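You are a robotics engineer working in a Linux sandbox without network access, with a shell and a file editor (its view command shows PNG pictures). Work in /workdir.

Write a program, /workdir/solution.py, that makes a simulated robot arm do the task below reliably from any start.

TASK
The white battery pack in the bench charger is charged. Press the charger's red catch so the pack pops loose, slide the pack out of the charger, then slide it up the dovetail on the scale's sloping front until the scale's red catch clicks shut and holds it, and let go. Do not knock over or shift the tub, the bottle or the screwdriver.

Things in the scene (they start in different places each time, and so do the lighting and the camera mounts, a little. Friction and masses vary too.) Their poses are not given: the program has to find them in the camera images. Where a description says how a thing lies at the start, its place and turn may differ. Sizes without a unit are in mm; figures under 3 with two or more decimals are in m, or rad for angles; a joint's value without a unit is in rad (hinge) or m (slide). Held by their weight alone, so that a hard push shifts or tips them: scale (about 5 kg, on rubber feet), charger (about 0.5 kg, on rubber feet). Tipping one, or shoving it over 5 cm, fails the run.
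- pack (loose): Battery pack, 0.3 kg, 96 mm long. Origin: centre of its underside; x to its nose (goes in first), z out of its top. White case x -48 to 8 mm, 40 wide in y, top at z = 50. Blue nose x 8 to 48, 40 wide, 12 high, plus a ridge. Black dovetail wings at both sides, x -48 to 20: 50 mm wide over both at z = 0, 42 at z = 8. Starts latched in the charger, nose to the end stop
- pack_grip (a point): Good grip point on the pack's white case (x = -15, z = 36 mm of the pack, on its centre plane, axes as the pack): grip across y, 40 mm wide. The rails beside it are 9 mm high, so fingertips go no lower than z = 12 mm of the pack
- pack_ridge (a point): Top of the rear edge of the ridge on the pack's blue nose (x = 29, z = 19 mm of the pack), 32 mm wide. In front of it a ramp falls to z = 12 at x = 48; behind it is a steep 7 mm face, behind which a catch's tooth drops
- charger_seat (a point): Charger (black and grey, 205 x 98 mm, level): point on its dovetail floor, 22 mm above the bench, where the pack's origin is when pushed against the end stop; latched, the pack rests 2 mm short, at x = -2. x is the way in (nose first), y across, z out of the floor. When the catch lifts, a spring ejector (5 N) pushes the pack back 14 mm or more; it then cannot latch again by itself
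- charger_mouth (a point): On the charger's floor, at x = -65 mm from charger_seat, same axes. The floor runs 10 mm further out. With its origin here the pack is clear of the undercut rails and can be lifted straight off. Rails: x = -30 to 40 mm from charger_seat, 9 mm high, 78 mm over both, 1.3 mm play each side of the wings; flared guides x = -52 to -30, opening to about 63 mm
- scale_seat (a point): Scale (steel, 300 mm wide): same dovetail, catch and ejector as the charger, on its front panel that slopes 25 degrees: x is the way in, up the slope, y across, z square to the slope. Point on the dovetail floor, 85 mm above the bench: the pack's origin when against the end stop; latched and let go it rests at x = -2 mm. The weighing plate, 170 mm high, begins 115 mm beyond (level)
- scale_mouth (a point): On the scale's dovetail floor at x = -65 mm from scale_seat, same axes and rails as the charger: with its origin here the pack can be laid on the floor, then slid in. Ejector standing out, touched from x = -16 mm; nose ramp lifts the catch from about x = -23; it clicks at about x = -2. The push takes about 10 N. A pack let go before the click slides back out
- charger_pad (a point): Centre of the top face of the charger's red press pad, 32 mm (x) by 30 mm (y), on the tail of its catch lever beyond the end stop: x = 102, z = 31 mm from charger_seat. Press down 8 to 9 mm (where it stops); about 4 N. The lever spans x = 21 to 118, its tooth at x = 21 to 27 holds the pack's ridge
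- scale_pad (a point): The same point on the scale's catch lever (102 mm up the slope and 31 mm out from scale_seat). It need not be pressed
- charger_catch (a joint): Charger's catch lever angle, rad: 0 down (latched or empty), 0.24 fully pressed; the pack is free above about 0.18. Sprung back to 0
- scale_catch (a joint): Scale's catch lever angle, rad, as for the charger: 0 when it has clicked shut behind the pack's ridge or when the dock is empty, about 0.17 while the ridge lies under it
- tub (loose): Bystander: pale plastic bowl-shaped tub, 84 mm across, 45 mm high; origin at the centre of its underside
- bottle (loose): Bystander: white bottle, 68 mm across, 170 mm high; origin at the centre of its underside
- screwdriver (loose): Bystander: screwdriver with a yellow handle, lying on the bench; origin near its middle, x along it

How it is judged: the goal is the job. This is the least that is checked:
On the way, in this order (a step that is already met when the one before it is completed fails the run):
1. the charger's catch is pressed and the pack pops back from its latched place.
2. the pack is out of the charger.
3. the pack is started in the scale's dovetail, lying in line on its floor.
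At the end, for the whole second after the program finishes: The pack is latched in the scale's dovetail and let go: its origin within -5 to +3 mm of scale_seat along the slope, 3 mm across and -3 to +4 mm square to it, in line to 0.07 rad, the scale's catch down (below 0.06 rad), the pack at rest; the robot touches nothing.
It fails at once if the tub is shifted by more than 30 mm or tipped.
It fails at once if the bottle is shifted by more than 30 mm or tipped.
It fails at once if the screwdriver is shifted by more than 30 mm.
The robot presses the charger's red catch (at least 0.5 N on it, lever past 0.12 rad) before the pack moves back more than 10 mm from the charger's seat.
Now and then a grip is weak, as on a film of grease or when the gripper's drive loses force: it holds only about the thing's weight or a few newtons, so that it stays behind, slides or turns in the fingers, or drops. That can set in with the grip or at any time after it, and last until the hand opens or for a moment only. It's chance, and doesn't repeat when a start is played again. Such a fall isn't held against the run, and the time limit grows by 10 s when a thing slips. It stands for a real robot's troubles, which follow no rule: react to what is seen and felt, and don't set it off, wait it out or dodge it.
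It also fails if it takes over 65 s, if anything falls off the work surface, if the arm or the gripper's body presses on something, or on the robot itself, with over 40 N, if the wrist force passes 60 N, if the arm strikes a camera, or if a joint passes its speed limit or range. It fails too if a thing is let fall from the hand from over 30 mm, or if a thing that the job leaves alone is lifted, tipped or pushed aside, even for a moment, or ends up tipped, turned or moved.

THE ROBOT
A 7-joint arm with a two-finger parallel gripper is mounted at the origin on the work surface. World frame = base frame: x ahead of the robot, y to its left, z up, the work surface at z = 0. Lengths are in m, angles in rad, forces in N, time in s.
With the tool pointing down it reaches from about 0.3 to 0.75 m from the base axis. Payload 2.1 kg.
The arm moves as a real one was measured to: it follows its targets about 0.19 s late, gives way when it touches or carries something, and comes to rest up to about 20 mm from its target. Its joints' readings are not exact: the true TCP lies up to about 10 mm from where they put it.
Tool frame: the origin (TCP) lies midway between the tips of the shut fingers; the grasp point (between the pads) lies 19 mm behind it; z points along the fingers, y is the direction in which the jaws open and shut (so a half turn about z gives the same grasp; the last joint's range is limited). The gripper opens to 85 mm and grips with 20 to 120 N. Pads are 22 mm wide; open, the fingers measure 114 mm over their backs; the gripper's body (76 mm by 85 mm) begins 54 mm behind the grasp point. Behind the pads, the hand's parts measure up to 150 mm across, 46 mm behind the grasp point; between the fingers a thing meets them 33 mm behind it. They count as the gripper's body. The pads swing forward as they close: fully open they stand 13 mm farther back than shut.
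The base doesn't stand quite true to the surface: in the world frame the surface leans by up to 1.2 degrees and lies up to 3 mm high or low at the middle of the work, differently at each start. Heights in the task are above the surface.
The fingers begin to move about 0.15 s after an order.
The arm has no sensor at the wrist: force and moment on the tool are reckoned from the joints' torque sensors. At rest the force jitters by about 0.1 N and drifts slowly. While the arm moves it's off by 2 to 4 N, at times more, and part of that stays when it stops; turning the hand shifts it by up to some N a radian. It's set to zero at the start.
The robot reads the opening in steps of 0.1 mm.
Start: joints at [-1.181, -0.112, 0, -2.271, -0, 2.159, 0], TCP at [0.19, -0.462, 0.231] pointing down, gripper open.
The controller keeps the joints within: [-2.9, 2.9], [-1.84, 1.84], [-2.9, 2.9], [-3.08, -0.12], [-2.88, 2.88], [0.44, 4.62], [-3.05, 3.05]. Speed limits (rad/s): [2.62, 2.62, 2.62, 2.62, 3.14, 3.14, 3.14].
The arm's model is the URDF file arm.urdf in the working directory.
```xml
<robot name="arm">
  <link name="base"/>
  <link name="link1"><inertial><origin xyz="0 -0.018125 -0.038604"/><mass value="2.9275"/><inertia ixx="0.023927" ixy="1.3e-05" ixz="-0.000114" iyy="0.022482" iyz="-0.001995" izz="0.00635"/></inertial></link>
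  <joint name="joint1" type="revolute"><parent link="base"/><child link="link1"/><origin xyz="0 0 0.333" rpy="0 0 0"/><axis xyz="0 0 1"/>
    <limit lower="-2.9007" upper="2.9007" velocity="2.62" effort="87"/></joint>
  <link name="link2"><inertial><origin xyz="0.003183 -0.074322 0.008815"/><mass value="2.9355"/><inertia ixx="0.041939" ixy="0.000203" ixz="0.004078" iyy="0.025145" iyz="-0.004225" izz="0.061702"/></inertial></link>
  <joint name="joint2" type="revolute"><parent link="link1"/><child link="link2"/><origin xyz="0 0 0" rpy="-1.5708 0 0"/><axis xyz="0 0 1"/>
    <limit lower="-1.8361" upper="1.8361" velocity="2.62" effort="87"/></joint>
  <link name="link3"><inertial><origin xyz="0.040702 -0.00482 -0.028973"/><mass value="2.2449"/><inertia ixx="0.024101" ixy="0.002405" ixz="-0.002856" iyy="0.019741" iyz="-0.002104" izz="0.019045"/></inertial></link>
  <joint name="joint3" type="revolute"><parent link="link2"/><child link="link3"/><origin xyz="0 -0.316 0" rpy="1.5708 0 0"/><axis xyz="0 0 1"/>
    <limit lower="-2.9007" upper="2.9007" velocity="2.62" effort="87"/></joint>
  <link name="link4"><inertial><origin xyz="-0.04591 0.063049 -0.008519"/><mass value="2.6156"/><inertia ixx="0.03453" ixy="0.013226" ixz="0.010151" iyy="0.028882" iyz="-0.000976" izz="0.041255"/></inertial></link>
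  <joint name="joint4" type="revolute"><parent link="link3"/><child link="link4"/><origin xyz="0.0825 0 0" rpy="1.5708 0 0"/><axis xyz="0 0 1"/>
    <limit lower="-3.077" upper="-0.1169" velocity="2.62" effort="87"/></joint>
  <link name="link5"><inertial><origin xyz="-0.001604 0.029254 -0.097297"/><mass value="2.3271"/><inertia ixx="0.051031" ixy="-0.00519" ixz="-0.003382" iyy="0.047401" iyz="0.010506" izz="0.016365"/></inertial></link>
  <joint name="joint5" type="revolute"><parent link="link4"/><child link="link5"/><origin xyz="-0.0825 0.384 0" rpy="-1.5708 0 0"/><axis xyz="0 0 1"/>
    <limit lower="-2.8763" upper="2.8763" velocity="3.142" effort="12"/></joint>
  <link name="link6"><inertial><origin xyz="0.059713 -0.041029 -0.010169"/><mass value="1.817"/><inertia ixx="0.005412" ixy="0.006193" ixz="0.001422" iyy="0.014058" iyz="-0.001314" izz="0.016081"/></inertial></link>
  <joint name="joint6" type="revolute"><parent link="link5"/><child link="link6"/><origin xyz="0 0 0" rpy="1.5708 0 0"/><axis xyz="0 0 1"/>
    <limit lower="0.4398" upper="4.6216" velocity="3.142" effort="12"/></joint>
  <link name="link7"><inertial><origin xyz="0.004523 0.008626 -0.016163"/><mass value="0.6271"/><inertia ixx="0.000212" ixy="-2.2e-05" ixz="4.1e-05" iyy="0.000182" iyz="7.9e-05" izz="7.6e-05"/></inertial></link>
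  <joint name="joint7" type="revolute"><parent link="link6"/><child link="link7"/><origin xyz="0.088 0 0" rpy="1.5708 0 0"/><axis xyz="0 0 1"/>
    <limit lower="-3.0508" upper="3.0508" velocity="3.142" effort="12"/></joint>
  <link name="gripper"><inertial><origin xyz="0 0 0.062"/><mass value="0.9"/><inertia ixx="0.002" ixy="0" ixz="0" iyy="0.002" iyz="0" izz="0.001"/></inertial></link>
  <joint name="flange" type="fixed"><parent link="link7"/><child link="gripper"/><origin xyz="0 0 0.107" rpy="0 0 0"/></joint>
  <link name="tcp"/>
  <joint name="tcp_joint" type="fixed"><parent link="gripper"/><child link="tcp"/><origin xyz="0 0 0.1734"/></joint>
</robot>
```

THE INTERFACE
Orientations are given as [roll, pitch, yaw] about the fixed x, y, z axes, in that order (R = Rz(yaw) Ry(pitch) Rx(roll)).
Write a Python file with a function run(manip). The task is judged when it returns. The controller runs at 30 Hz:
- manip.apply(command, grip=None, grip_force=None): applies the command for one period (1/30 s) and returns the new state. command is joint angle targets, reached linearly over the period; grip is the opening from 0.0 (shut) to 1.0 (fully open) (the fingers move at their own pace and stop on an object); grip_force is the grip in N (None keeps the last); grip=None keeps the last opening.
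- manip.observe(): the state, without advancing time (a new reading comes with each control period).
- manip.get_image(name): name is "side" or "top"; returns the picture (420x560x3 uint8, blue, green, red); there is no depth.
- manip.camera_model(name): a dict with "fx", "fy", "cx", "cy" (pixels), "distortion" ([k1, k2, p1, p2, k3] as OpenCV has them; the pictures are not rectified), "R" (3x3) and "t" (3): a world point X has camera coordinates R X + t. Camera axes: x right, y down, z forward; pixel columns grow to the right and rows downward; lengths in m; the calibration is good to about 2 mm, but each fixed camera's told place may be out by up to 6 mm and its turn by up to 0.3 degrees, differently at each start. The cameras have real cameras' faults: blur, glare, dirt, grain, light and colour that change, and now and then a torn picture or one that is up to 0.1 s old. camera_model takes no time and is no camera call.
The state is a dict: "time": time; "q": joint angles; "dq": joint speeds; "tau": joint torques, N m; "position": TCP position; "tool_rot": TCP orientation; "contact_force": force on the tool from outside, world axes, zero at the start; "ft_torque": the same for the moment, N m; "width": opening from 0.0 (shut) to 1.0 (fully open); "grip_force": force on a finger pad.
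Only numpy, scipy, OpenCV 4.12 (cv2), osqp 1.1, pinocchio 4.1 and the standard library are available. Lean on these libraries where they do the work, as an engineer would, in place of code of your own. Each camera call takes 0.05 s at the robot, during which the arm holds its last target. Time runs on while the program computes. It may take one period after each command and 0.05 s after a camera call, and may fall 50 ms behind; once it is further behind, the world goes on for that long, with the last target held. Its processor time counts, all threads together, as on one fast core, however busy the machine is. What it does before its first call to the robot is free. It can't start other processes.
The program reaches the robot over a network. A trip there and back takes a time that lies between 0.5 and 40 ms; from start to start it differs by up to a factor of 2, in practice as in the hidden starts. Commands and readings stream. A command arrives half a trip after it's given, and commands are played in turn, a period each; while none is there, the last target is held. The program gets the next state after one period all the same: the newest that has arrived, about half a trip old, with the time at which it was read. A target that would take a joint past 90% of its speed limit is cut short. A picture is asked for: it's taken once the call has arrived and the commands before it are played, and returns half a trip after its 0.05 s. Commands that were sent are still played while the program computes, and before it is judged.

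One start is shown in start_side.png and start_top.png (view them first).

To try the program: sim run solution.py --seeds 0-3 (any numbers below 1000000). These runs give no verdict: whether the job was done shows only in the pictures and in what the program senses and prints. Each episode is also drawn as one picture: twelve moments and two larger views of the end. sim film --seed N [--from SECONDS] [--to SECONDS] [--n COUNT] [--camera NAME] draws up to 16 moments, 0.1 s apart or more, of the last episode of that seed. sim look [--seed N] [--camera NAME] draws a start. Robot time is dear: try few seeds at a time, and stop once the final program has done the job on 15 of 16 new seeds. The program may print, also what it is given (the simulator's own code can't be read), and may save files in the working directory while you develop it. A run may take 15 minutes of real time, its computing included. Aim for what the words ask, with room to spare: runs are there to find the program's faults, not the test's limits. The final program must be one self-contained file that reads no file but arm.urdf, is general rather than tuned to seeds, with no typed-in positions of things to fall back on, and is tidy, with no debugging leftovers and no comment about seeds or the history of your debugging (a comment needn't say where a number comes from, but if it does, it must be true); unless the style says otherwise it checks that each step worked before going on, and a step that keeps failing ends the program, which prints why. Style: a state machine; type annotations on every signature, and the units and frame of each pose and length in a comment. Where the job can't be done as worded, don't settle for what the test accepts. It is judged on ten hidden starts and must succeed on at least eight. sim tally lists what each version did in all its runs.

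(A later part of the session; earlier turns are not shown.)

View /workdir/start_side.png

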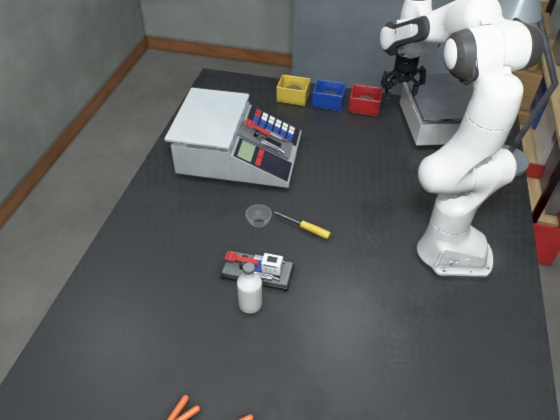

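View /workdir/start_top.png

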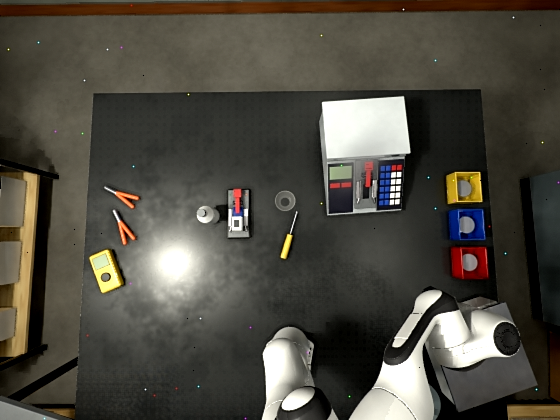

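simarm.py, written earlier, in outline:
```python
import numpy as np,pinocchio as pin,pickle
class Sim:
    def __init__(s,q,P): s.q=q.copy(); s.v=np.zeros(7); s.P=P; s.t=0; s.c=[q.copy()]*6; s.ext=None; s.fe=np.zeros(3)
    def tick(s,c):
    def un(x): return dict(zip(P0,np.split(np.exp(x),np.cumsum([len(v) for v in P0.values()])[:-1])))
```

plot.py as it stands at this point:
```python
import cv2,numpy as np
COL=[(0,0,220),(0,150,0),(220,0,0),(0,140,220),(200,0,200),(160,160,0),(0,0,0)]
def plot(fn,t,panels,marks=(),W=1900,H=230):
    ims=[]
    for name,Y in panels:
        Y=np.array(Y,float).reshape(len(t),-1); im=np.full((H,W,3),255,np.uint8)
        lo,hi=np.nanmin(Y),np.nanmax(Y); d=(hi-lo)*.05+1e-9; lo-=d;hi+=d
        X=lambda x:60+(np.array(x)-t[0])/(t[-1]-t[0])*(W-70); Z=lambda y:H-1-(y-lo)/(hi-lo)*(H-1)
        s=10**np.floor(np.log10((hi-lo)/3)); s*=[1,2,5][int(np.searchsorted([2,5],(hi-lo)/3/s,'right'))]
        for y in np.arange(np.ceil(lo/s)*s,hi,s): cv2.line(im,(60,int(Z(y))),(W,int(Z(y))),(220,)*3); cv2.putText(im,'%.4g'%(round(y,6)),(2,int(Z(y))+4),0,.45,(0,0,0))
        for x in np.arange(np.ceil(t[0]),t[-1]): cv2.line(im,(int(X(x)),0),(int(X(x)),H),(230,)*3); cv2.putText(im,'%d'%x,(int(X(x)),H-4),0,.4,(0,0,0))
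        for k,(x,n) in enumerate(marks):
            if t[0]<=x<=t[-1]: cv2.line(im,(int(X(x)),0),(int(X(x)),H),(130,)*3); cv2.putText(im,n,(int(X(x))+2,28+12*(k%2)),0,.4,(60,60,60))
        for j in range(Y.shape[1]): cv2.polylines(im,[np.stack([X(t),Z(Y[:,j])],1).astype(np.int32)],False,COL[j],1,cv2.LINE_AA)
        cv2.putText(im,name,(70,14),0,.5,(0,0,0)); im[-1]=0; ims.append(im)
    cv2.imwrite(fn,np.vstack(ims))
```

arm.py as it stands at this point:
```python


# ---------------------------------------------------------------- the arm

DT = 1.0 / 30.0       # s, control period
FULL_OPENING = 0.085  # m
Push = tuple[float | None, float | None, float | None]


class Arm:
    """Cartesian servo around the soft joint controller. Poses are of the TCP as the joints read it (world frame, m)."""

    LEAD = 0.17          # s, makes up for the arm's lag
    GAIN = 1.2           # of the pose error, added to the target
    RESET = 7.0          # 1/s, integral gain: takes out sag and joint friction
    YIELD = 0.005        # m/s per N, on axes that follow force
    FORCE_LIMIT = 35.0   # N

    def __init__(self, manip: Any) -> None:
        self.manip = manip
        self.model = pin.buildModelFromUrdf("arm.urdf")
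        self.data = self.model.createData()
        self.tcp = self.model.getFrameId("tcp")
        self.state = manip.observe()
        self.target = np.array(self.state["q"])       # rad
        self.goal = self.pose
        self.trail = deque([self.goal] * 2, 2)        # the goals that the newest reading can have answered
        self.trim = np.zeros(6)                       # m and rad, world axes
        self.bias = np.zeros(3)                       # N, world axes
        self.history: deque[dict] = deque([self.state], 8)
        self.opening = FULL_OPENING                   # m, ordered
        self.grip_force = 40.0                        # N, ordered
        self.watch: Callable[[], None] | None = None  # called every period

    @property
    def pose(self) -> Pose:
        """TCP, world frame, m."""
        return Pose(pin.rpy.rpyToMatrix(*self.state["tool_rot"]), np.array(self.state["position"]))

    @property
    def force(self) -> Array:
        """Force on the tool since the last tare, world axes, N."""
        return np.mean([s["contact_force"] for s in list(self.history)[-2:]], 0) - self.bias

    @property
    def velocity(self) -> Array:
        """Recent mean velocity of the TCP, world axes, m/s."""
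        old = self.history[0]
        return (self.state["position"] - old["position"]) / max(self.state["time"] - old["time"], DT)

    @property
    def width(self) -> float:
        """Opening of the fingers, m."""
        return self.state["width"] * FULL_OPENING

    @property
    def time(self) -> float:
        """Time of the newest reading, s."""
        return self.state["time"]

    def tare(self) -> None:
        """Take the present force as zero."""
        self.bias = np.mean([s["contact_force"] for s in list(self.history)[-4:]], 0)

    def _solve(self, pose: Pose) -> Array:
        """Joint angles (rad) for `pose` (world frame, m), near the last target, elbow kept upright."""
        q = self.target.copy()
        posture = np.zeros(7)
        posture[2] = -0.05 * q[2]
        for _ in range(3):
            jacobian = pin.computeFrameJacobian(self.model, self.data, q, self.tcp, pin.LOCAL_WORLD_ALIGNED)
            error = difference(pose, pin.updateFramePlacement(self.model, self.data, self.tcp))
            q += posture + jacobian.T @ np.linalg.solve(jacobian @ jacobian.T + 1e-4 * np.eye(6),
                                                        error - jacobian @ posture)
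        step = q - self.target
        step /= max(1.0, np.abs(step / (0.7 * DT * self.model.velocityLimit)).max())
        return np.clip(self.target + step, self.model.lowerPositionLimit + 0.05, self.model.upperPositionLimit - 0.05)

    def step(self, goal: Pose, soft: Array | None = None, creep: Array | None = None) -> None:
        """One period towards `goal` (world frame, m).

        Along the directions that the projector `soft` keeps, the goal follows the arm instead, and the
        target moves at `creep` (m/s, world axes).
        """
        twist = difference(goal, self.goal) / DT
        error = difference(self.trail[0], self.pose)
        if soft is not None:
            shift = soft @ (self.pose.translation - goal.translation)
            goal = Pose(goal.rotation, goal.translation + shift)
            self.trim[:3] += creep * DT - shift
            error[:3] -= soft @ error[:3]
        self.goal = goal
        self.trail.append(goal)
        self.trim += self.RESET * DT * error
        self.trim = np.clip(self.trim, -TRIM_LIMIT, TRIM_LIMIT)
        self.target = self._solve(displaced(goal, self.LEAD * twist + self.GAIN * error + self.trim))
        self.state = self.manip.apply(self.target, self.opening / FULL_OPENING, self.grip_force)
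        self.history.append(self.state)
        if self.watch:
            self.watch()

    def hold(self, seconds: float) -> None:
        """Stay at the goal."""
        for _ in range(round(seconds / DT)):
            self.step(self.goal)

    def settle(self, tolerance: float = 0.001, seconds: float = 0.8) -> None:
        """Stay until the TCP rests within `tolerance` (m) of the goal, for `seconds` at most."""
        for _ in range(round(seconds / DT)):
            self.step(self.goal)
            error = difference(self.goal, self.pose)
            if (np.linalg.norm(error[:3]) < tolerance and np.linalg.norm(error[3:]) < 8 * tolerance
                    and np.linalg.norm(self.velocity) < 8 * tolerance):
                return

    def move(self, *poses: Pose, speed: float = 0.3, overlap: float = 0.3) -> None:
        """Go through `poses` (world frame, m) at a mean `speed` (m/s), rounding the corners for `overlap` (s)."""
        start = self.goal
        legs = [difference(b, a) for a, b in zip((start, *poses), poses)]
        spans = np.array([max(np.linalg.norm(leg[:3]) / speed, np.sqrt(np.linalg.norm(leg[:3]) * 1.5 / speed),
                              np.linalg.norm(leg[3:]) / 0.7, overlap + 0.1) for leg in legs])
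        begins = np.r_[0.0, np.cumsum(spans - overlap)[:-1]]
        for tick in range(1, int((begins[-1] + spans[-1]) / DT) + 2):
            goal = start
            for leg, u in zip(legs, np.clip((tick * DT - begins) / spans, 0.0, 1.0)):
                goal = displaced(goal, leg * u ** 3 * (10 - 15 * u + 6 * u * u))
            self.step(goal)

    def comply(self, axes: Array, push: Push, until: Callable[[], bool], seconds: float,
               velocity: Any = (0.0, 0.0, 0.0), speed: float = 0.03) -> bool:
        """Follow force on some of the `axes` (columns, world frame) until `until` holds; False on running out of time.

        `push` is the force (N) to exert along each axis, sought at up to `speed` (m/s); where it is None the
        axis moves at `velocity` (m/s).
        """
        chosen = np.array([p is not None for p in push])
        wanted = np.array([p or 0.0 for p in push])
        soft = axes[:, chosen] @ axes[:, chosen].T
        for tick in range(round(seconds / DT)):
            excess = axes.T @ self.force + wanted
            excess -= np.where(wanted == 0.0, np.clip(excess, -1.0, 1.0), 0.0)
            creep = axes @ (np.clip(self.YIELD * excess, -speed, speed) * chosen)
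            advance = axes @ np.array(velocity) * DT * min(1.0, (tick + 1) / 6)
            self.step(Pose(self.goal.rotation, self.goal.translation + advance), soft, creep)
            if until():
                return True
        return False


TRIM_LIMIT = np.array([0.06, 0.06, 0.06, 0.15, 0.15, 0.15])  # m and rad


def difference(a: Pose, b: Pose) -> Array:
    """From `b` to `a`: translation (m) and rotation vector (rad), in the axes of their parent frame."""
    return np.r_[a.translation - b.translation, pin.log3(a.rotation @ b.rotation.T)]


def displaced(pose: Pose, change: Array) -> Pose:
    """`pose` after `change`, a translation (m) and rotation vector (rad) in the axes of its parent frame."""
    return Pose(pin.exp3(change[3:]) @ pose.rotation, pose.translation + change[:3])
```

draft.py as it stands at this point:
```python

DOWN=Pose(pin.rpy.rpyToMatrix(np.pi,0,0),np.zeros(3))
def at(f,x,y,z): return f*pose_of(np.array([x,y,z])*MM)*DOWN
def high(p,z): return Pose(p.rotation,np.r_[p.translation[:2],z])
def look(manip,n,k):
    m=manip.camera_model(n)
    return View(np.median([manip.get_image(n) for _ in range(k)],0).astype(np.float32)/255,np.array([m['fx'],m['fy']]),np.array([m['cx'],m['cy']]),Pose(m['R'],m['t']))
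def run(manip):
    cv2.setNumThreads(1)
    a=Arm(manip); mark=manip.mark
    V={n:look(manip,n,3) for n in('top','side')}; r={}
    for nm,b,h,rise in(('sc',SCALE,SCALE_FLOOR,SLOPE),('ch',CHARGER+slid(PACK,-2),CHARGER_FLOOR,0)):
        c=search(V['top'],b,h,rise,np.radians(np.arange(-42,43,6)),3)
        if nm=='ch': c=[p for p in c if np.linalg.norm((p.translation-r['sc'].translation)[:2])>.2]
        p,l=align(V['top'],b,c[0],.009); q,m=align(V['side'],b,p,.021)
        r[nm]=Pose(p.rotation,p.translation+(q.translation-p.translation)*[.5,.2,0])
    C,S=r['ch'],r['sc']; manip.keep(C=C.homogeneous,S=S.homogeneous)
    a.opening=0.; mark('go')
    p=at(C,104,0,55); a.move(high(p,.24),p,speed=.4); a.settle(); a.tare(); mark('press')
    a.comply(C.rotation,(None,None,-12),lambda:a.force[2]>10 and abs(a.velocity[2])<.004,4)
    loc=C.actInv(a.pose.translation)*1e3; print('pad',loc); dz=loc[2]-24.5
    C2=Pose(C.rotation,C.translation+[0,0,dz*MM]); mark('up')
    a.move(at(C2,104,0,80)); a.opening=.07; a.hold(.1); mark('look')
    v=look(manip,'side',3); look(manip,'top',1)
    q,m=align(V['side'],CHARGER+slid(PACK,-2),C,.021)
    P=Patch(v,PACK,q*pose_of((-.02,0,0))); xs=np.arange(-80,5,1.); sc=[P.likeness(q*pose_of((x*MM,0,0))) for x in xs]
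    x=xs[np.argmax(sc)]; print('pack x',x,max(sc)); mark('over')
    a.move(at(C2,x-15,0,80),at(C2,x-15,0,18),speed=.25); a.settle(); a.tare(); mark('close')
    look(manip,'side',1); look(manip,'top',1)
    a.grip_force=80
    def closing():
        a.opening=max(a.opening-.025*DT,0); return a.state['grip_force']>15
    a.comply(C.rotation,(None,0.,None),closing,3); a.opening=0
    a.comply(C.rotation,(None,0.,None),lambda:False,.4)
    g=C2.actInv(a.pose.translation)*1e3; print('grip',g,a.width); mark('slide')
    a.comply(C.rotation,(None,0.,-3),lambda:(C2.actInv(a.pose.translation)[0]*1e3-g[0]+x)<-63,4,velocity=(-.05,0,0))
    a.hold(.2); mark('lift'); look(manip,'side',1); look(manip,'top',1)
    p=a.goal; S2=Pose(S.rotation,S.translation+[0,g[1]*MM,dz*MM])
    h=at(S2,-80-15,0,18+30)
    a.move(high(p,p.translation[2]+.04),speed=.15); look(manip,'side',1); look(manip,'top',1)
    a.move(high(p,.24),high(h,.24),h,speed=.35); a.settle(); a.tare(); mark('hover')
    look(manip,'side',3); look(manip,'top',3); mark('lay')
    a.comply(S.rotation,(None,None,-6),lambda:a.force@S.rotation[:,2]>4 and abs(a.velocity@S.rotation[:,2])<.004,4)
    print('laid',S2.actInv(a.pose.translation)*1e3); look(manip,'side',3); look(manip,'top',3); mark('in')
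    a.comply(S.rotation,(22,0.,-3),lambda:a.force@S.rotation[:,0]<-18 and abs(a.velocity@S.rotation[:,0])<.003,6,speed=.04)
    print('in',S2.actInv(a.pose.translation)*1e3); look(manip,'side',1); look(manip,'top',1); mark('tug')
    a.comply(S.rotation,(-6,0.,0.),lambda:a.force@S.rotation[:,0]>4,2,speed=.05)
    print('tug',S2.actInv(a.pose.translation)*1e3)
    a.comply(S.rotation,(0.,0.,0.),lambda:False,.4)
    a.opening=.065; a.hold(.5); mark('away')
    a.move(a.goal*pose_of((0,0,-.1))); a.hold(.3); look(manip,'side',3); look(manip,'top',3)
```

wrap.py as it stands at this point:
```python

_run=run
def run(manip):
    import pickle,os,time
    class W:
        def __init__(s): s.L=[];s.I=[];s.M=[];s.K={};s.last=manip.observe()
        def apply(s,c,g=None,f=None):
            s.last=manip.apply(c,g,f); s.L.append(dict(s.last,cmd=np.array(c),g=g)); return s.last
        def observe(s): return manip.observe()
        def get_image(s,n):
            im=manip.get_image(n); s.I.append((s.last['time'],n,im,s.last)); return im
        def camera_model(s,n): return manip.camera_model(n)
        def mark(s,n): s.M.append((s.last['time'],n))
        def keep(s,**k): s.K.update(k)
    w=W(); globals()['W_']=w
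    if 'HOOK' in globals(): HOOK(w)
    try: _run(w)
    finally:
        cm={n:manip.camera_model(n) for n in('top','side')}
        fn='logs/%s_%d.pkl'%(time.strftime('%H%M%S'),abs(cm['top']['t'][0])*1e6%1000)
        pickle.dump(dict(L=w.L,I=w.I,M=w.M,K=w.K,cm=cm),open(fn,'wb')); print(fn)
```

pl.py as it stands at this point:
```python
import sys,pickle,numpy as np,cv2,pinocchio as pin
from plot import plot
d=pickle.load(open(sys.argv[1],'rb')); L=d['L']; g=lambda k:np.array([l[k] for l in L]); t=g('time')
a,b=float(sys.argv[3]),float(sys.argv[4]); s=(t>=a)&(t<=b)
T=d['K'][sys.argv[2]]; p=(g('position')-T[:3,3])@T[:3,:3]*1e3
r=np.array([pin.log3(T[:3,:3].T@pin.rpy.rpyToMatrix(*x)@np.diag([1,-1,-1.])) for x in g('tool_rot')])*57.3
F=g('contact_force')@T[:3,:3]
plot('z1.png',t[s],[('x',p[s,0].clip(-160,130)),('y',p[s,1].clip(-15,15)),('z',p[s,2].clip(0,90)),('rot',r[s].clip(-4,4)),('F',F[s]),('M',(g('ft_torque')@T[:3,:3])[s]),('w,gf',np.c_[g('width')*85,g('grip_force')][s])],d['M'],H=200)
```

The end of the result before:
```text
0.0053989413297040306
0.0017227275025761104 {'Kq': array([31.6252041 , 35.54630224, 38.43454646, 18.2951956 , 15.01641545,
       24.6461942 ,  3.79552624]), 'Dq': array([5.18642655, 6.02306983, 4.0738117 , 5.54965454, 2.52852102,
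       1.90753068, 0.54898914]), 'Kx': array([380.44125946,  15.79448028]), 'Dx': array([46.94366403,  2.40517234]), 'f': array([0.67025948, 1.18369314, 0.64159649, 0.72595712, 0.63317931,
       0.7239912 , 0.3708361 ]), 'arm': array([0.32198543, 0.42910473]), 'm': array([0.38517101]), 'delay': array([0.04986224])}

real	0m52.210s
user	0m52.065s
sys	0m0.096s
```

```bash
cd /workdir; cat > a6.py <<'E'
import sys; from simarm import *; from plot import plot
src=open('vis.py').read()+open('arm.py').read()+open('draft.py').read(); exec(src)
P=pickle.load(open('armP.pkl','rb'))
class Fake:
    def __init__(s,ex=0): s.s=Sim(np.array([-1.181,-.11,0,-2.276,0,2.159,0]),dict(P,delay=P['delay']+ex)); s.L=[]
    def observe(s):
        pin.framesForwardKinematics(M,Dt,s.s.q); T=Dt.oMf[F]
        return dict(time=s.s.t,q=s.s.q,position=T.translation.copy(),tool_rot=pin.rpy.matrixToRpy(T.rotation),contact_force=np.zeros(3),width=1)
    def apply(s,c,g,f): s.s.tick(c); return s.observe()
def test(ex,**k):
    m=Fake(ex); a=Arm(m); a.__dict__.update(k); L=[]; a.watch=lambda:L.append(np.r_[a.time,difference(a.trail[0],a.pose),a.pose.translation,np.abs(m.s.v/M.velocityLimit).max()])
    C=pose_of((.47,.33,.022),.14); p=at(C,104,0,55); a.move(high(p,.24),p,speed=.3); a.hold(1); a.move(at(C,104,0,80),speed=.15); a.move(at(C,-40,0,80),at(C,-40,0,18),speed=.15); a.hold(1)
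    a.comply(C.rotation,(None,)*3,lambda:0,1,(-.04,0,0)); a.hold(.5)
    h=at(pose_of((.52,-.3,.085),-.1,SLOPE),-95,0,48); a.move(high(a.goal,.24),high(h,.24),h,speed=.25); a.hold(1)
    return np.array(L)
if __name__=='__main__':
    R=[test(ex,**k) for ex,k in eval(sys.argv[1])]
    plot('z1.png',R[0][:,0],sum([[('e',r[:,1:4]*1e3),('r',r[:,4:7]*57)] for r in R],[])+[('p',R[0][:,7:])],H=170)
E
python3 a6.py "[(0,{}),(0,dict(GAIN=.5,RESET=4)),(0.02,dict(GAIN=.3,RESET=2.5))]"
```

View /workdir/z1.png

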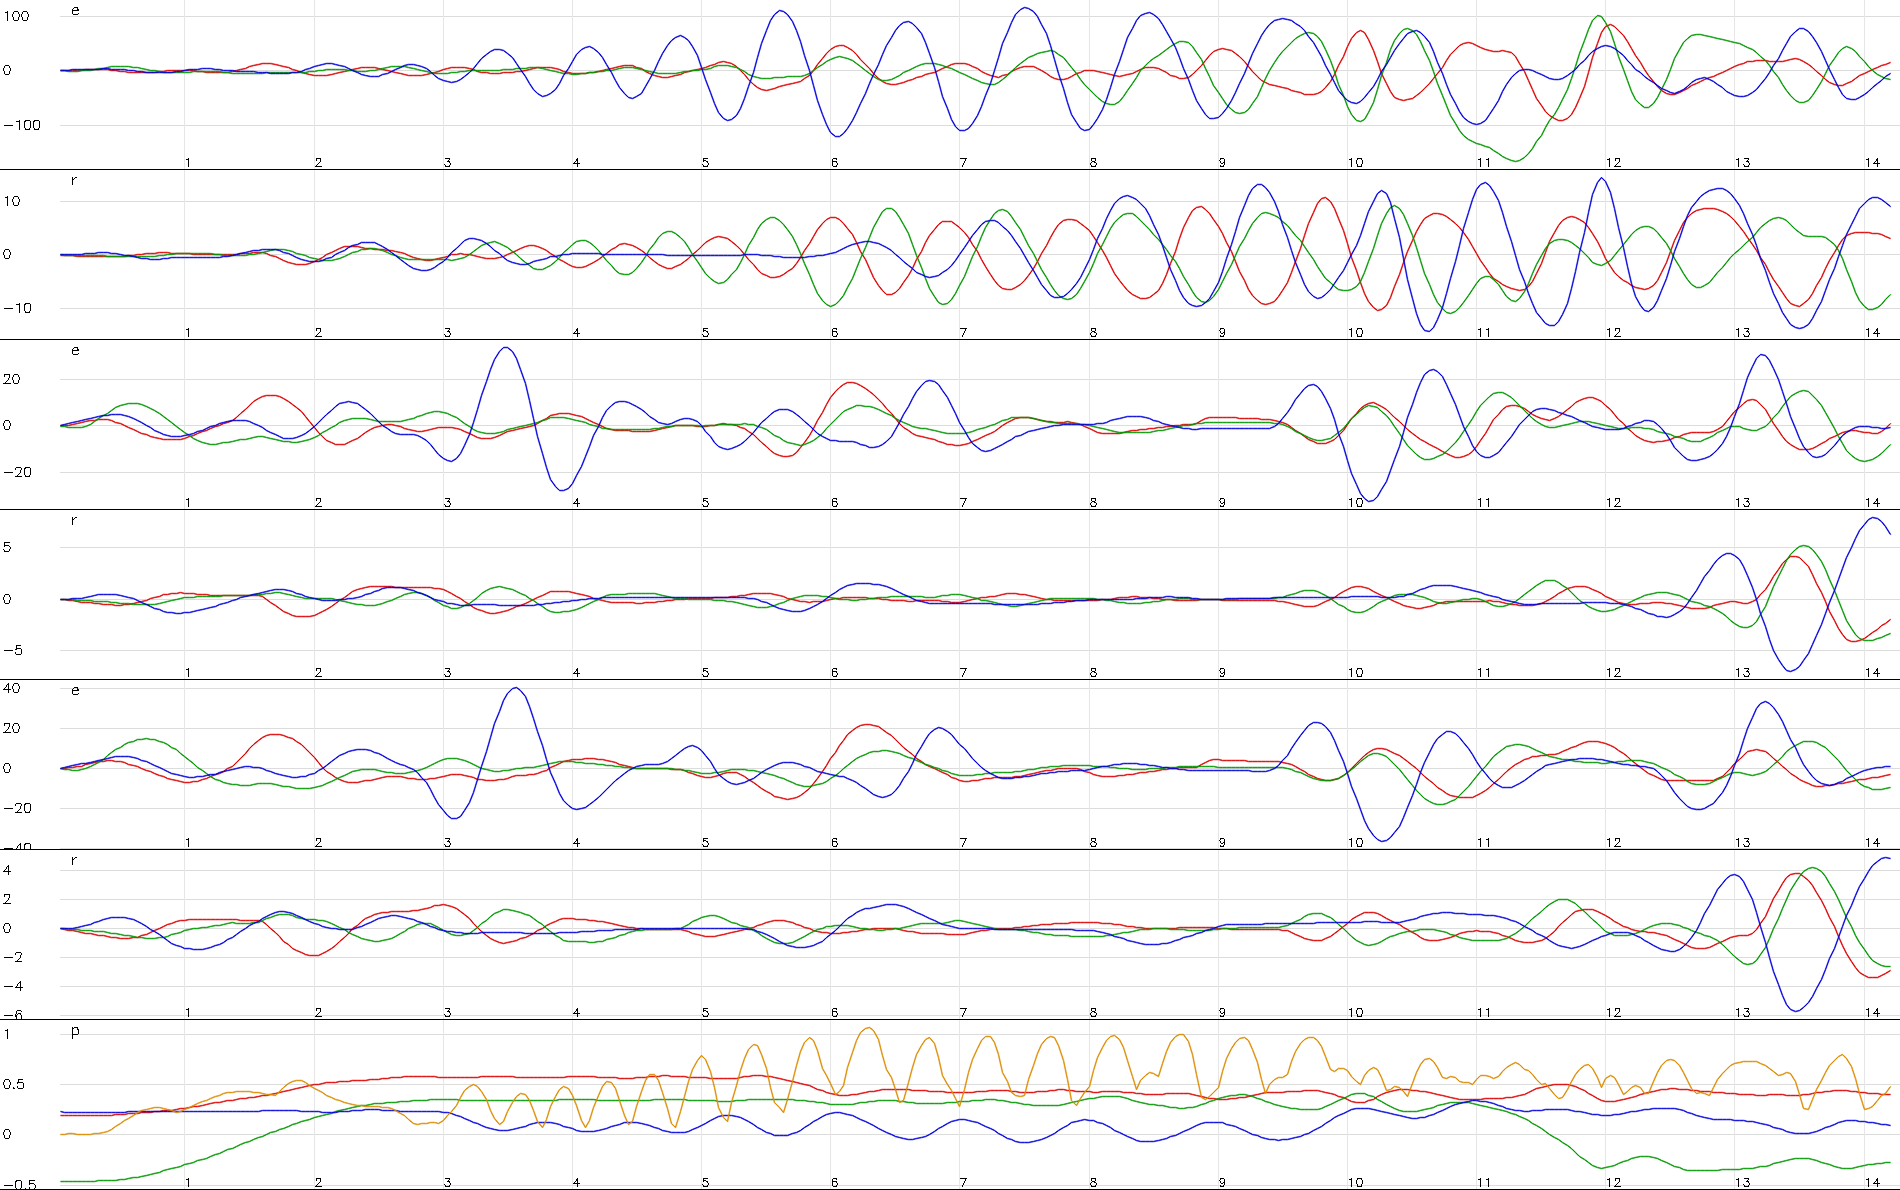

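```bash
cd /workdir; cat > a7.py <<'E'
from a6 import *
np.set_printoptions(precision=2,suppress=True,linewidth=200)
def ik(T,q,w):
    for _ in range(300):
        J=pin.computeFrameJacobian(M,Dt,q,F,pin.LOCAL_WORLD_ALIGNED); e=difference(T,pin.updateFramePlacement(M,Dt,F)); n=-.1*w*q
        q=q+n+np.linalg.pinv(J)@(e*.3-J@n)
    return q,np.linalg.svd(J)[1][-1]
for tilt in(0,.2):
 for x,y,a in[(.49,.15,-.2),(.49,.15,.2),(.49,.35,-.2),(.61,.35,-.2),(.55,.25,0)]:
  for px in(-100,-15):
    T=at(pose_of((x,y,.085),a,SLOPE),px,0,18)*pose_of((0,0,0),0,tilt)
    print(tilt,x,y,a,px,*ik(T,np.array([.4,0,0,-2.4,0,2.6,0]),np.array([0,0,1,0,1,0,0])))
E
python3 a7.py
```

```text
0 0.49 0.15 -0.2 -100 [ 0.36  0.01 -0.01 -2.73 -1.46  2.92  1.97] 0.07451654336914247
0 0.49 0.15 -0.2 -15 [ 0.31  0.03 -0.04 -2.62 -1.1   2.93  1.53] 0.08343906138978437
0 0.49 0.15 0.2 -100 [-1.37 -0.15  1.65 -2.99 -0.34  3.45  0.46] 0.020616937654414483
0 0.49 0.15 0.2 -15 [ 0.32  0.04 -0.19 -2.69 -1.    3.18  0.94] 0.02853491350598155
0 0.49 0.35 -0.2 -100 [ 1.2   0.26 -0.38 -2.4  -0.82  2.76  1.79] 0.15398060260736632
0 0.49 0.35 -0.2 -15 [ 1.04  0.26 -0.33 -2.29 -0.69  2.72  1.54] 0.163152970007625
0 0.61 0.35 -0.2 -100 [ 1.2   0.48 -0.52 -2.16 -0.39  2.82  1.31] 0.15834413115011697
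0 0.61 0.35 -0.2 -15 [ 0.96  0.5  -0.38 -1.99 -0.36  2.72  1.16] 0.1658252787125223
0 0.55 0.25 0 -100 [ 0.83  0.2  -0.39 -2.52 -1.21  3.02  1.64] 0.0746825826602868
0 0.55 0.25 0 -15 [ 1.02  0.25 -0.58 -2.42 -0.49  3.01  0.96] 0.10072817746001259
0.2 0.49 0.15 -0.2 -100 [ 0.37 -0.    0.01 -2.76 -0.62  2.92  1.17] 0.08797399979551826
0.2 0.49 0.15 -0.2 -15 [ 0.35  0.03 -0.03 -2.59 -0.36  2.81  0.86] 0.1556431363712988
0.2 0.49 0.15 0.2 -100 [ 0.22 -0.04  0.06 -2.87 -0.23  3.06  0.31] 0.05996219059084448
0.2 0.49 0.15 0.2 -15 [ 0.3   0.02 -0.   -2.64 -0.09  2.89  0.18] 0.14623304544215782
0.2 0.49 0.35 -0.2 -100 [ 1.    0.26 -0.21 -2.37 -0.37  2.72  1.34] 0.18650938569511444
0.2 0.49 0.35 -0.2 -15 [ 0.84  0.27 -0.15 -2.22 -0.29  2.62  1.14] 0.19651651784787794
0.2 0.61 0.35 -0.2 -100 [ 0.85  0.45 -0.19 -2.06 -0.21  2.65  1.07] 0.18763081026456796
0.2 0.61 0.35 -0.2 -15 [ 0.71  0.51 -0.14 -1.85 -0.17  2.52  0.93] 0.17332295116216584
0.2 0.55 0.25 0 -100 [ 0.71  0.18 -0.2  -2.52 -0.33  2.89  0.83] 0.1457596946476934
0.2 0.55 0.25 0 -15 [ 0.57  0.24 -0.11 -2.3  -0.2   2.74  0.64] 0.19386210508583268
```

```bash
cd /workdir; python3 - <<'E'
s=open('arm.py').read()
a=s.index('    LEAD = 0.17'); b=s.index('    def __init__')
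s=s[:a]+'''    # The joint controller and the drives, as fitted to logged moves; used for feedforward only.
    JOINT_STIFFNESS = np.diag([32.0, 35.0, 38.0, 19.0, 16.0, 24.0, 5.0])  # N m/rad
    JOINT_DAMPING = np.diag([5.2, 6.0, 4.1, 5.5, 2.5, 1.9, 0.6])          # N m s/rad
    HAND_STIFFNESS = np.diag([380.0] * 3 + [15.5] * 3)                    # at the flange, N/m and N m/rad
    HAND_DAMPING = np.diag([46.0] * 3 + [2.4] * 3)                        # N s/m and N m s/rad
    FRICTION = np.array([0.6, 1.0, 0.6, 0.65, 0.55, 0.65, 0.3])           # N m
    ROTOR_INERTIA = np.diag([0.32] * 4 + [0.3] * 3)                       # kg m^2

    GAIN = 0.4           # share of the pose error that is added to the target
    RESET = 3.0          # 1/s, integral gain: takes out sag and what is left of friction
    TRIM_LIMIT = np.array([0.03] * 3 + [0.1] * 3)  # m and rad
    SPRING = 550.0       # N/m, on axes that follow force
    YIELD = 0.006        # m/s per N, on axes that follow force

'''+s[b:]
s=s.replace('''        self.target = np.array(self.state["q"])       # rad
''','''        self.flange = self.model.getFrameId("gripper")
        self.joints = np.array(self.state["q"])       # rad, at the goal
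        self.rates = np.zeros(7)                      # rad/s, of the goal
        self.load = np.zeros(3)                       # N, world axes, exerted on axes that follow force
''').replace("deque([self.goal] * 2, 2) ","deque([self.goal] * 3, 3) ").replace("the goals that the newest reading can have answered","recent goals; a reading answers the oldest")
a=s.index('    def _solve'); b=s.index('    def hold')
s=s[:a]+'''    def _jacobian(self, q: Array, frame: int) -> Array:
        """Jacobian of a frame at joint angles `q` (rad), world axes."""
        return pin.computeFrameJacobian(self.model, self.data, q, frame, pin.LOCAL_WORLD_ALIGNED)

    def _solve(self, pose: Pose, ease: float) -> Array:
        """Joint angles (rad) for `pose` (world frame, m) near the present ones, untwisting elbow and wrist by `ease`."""
        q = self.joints - ease * self.joints * np.array([0, 0, 1, 0, 1, 0, 0])
        for _ in range(3):
            jacobian = self._jacobian(q, self.tcp)
            q = q + damped_inverse(jacobian) @ difference(pose, pin.updateFramePlacement(self.model, self.data, self.tcp))
        return q

    def step(self, goal: Pose, soft: Array | None = None, creep: Array | None = None) -> None:
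        """One period towards `goal` (world frame, m).

        Along the directions that the projector `soft` keeps, the goal follows the arm instead, and the arm
        is drawn by a spring whose far end moves at `creep` (m/s, world axes).
        """
        joints = self._solve(goal, ease=min(0.03, 2.0 * np.linalg.norm(difference(goal, self.goal))))
        rates = (joints - self.joints) / DT
        error = difference(displaced(self.trail[0], 0.5 * difference(self.trail[1], self.trail[0])), self.pose)
        self.joints, self.goal = joints, goal
        if soft is None:
            self.load *= 0.8
        else:
            shift = soft @ (self.pose.translation - goal.translation)
            self.goal = Pose(goal.rotation, goal.translation + shift)
            self.joints = self._solve(self.goal, ease=0.0)
            self.load += self.SPRING * (creep * DT - shift)
            error[:3] -= soft @ error[:3]
        self.trail.append(self.goal)
        self.trim = np.clip(self.trim + self.RESET * DT * error, -self.TRIM_LIMIT, self.TRIM_LIMIT)

        tool, flange = self._jacobian(self.joints, self.tcp), self._jacobian(self.joints, self.flange)
        inertia = pin.crba(self.model, self.data, self.joints) + self.ROTOR_INERTIA
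        torque = (inertia @ (rates - self.rates) / DT + self.FRICTION * np.tanh(rates / 0.02) + tool[:3].T @ self.load
                  + (self.JOINT_DAMPING + flange.T @ self.HAND_DAMPING @ flange) @ rates)
        self.rates = rates
        target = (self.joints - rates * DT + damped_inverse(tool) @ (self.GAIN * error + self.trim)
                  + np.linalg.solve(self.JOINT_STIFFNESS + flange.T @ self.HAND_STIFFNESS @ flange, torque))
        target = np.clip(target, self.model.lowerPositionLimit + 0.03, self.model.upperPositionLimit - 0.03)
        self.state = self.manip.apply(target, self.opening / FULL_OPENING, self.grip_force)
        self.history.append(self.state)
        if self.watch:
            self.watch()

'''+s[b:]
s=s.replace('''TRIM_LIMIT = np.array([0.06, 0.06, 0.06, 0.15, 0.15, 0.15])  # m and rad
''','''def damped_inverse(jacobian: Array) -> Array:
    """Least-squares inverse that stays bounded near a singularity."""
    return np.linalg.solve(jacobian @ jacobian.T + 2e-4 * np.eye(6), jacobian).T
''').replace("np.sqrt(np.linalg.norm(leg[:3]) * 1.5 / speed)","np.sqrt(np.linalg.norm(leg[:3]) * 1.8 / speed)")
open('arm.py','w').write(s)
s=open('draft.py').read()
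s=s.replace("def at(f,x,y,z): return f*pose_of(np.array([x,y,z])*MM)*DOWN","def at(f,x,y,z,c=.3): return f*pose_of(np.array([x,y,z])*MM,0,-c)*DOWN")
s=s.replace("at(C,104,0,55)","at(C,104,0,55,0)").replace("at(C2,104,0,80)","at(C2,104,0,80,0)").replace("x-15,","x-20,").replace("-80-15","-80-20").replace("speed=.4)","speed=.33)").replace("speed=.35","speed=.28").replace("a.move(at(C2,104,0,80,0))","a.move(at(C2,104,0,80,0),speed=.2)").replace("speed=.25","speed=.2")
open('draft.py','w').write(s)
s=open('wrap.py').read()
open('wrap.py','w').write('''
_run=run
def run(manip):
    import pickle,os,time
    cm={n:manip.camera_model(n) for n in('top','side')}
    fn='logs/%s_%d.pkl'%(time.strftime('%H%M%S'),abs(cm['top']['t'][0])*1e6%1000); print(fn)
    f=open(fn,'wb',buffering=0)
    def put(k,v): f.write(pickle.dumps((k,v)))
    put('cm',cm)
    class W:
        last={'time':0.}
        def apply(s,c,g=None,f=None):
            s.last=manip.apply(c,g,f); put('L',dict(s.last,cmd=np.array(c),g=g)); return s.last
        def observe(s): s.last=manip.observe(); return s.last
        def get_image(s,n):
            im=manip.get_image(n); put('I',(s.last['time'],n,im,s.last)); return im
        def camera_model(s,n): return manip.camera_model(n)
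        def mark(s,n): put('M',(s.last['time'],n))
        def keep(s,**k): put('K',k)
    w=W()
    if 'HOOK' in globals(): w=HOOK(w) or w
    _run(w)
''')
open('lg.py','w').write('''import pickle,glob
def load(fn):
    if not fn.endswith('.pkl'): fn=sorted(glob.glob('logs/*_%s.pkl'%fn))[-1]
    d=dict(L=[],I=[],M=[],K={},cm={}); f=open(fn,'rb')
    while 1:
        try: k,v=pickle.load(f)
        except Exception: return d
        d[k].update(v) if k in('K','cm') else d[k].append(v)
''')
s=open('pl.py').read().replace("pickle.load(open(sys.argv[1],'rb'))","__import__('lg').load(sys.argv[1])").replace("@np.diag([1,-1,-1.]))","@np.diag([1,-1,-1.])@pin.rpy.rpyToMatrix(0,-.3,0))"); open('pl.py','w').write(s)
E
sed -i 's/at(C,104,0,55)/at(C,104,0,55,0)/; s/at(C,104,0,80)/at(C,104,0,80,0)/' a6.py
python3 a6.py "[(0,{}),(0.02,dict()),(0.02,dict(GAIN=.6,RESET=4))]"
```

View /workdir/z1.png

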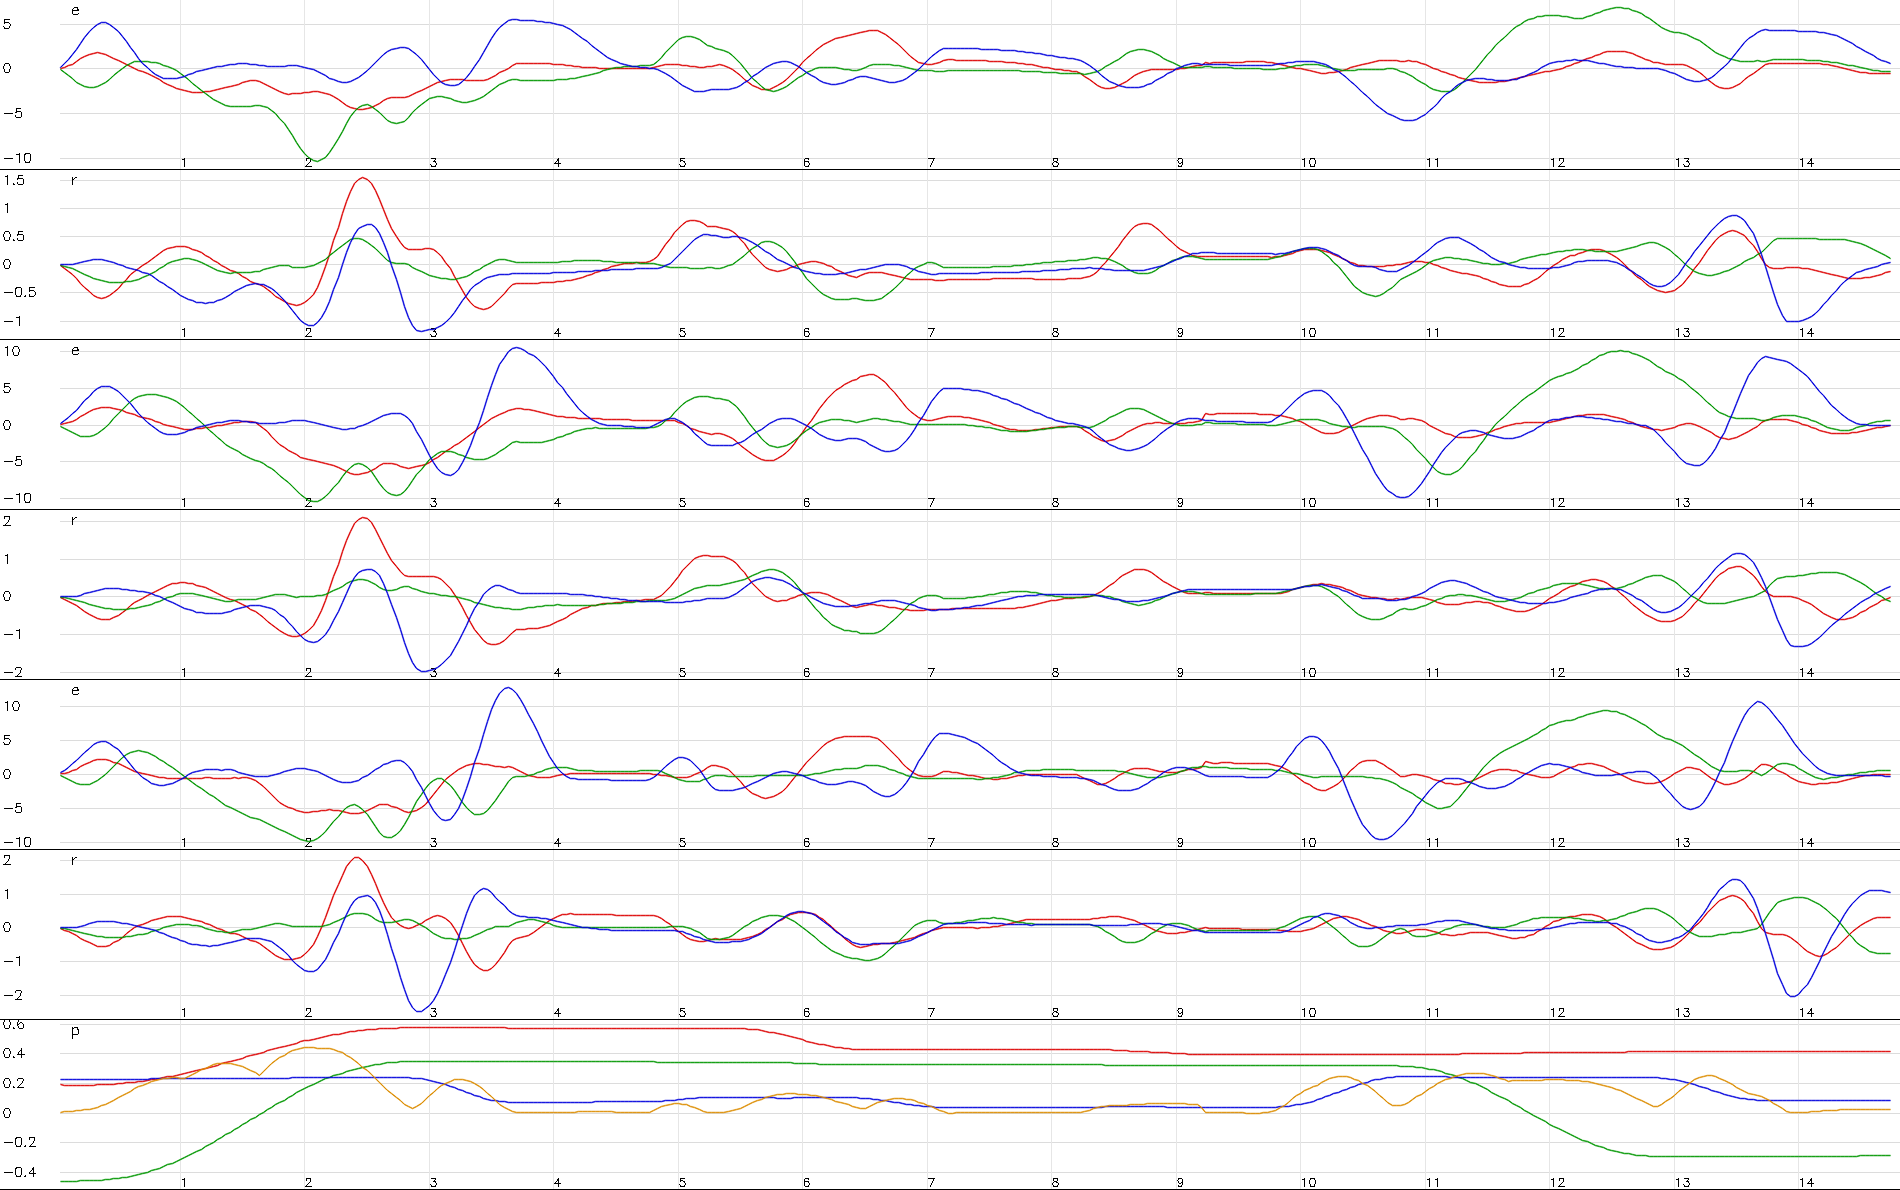

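```bash
cd /workdir; python3 - <<'E'
s=open('arm.py').read()
s=s.replace("deque([self.goal] * 3, 3) ","deque([self.goal] * 4, 4) ")
s=s.replace("""        self.joints, self.goal = joints, goal
""","""        pace = np.linalg.norm(self.goal.translation - self.trail[0].translation) / (3 * DT)
        error /= 1.0 + (pace / 0.15) ** 2  # at speed, most of it is only the readings' uncertain age
        self.joints, self.goal = joints, goal
""").replace("RESET = 3.0","RESET = 3.5")
open('arm.py','w').write(s)
E
python3 a6.py "[(0,{}),(0.02,dict()),(-0.02,dict())]"; cp z1.png z2.png; cat vis.py arm.py draft.py wrap.py > t.py; sim run t.py --seeds 0
```

View /workdir/z2.png

```text
seed 0: ran (29.33 s, 1.22 s of it while the program computed)
  peaks (forces smoothed over 0.04 s; joint_speed as a share of its limit): {'wrist_N': 22.75, 'joint_speed': 0.44}
  printed:
    logs/060243_298.pkl
    pad [104.02292725  -2.31439493  35.15844426]
    pack x -34.0 0.9066500067710876
    grip [-51.27136528  -4.99022183  17.52281805] 0.03889994145199063
    laid [-99.10797154   0.96547049   9.64254339]
    in [-17.03516657  -3.27479577  11.37557673]
    tug [-19.14036278  -3.76888433  10.78808683]
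seed 0 drawn, picture: /workdir/pics/film_19_0.png
1 run
```

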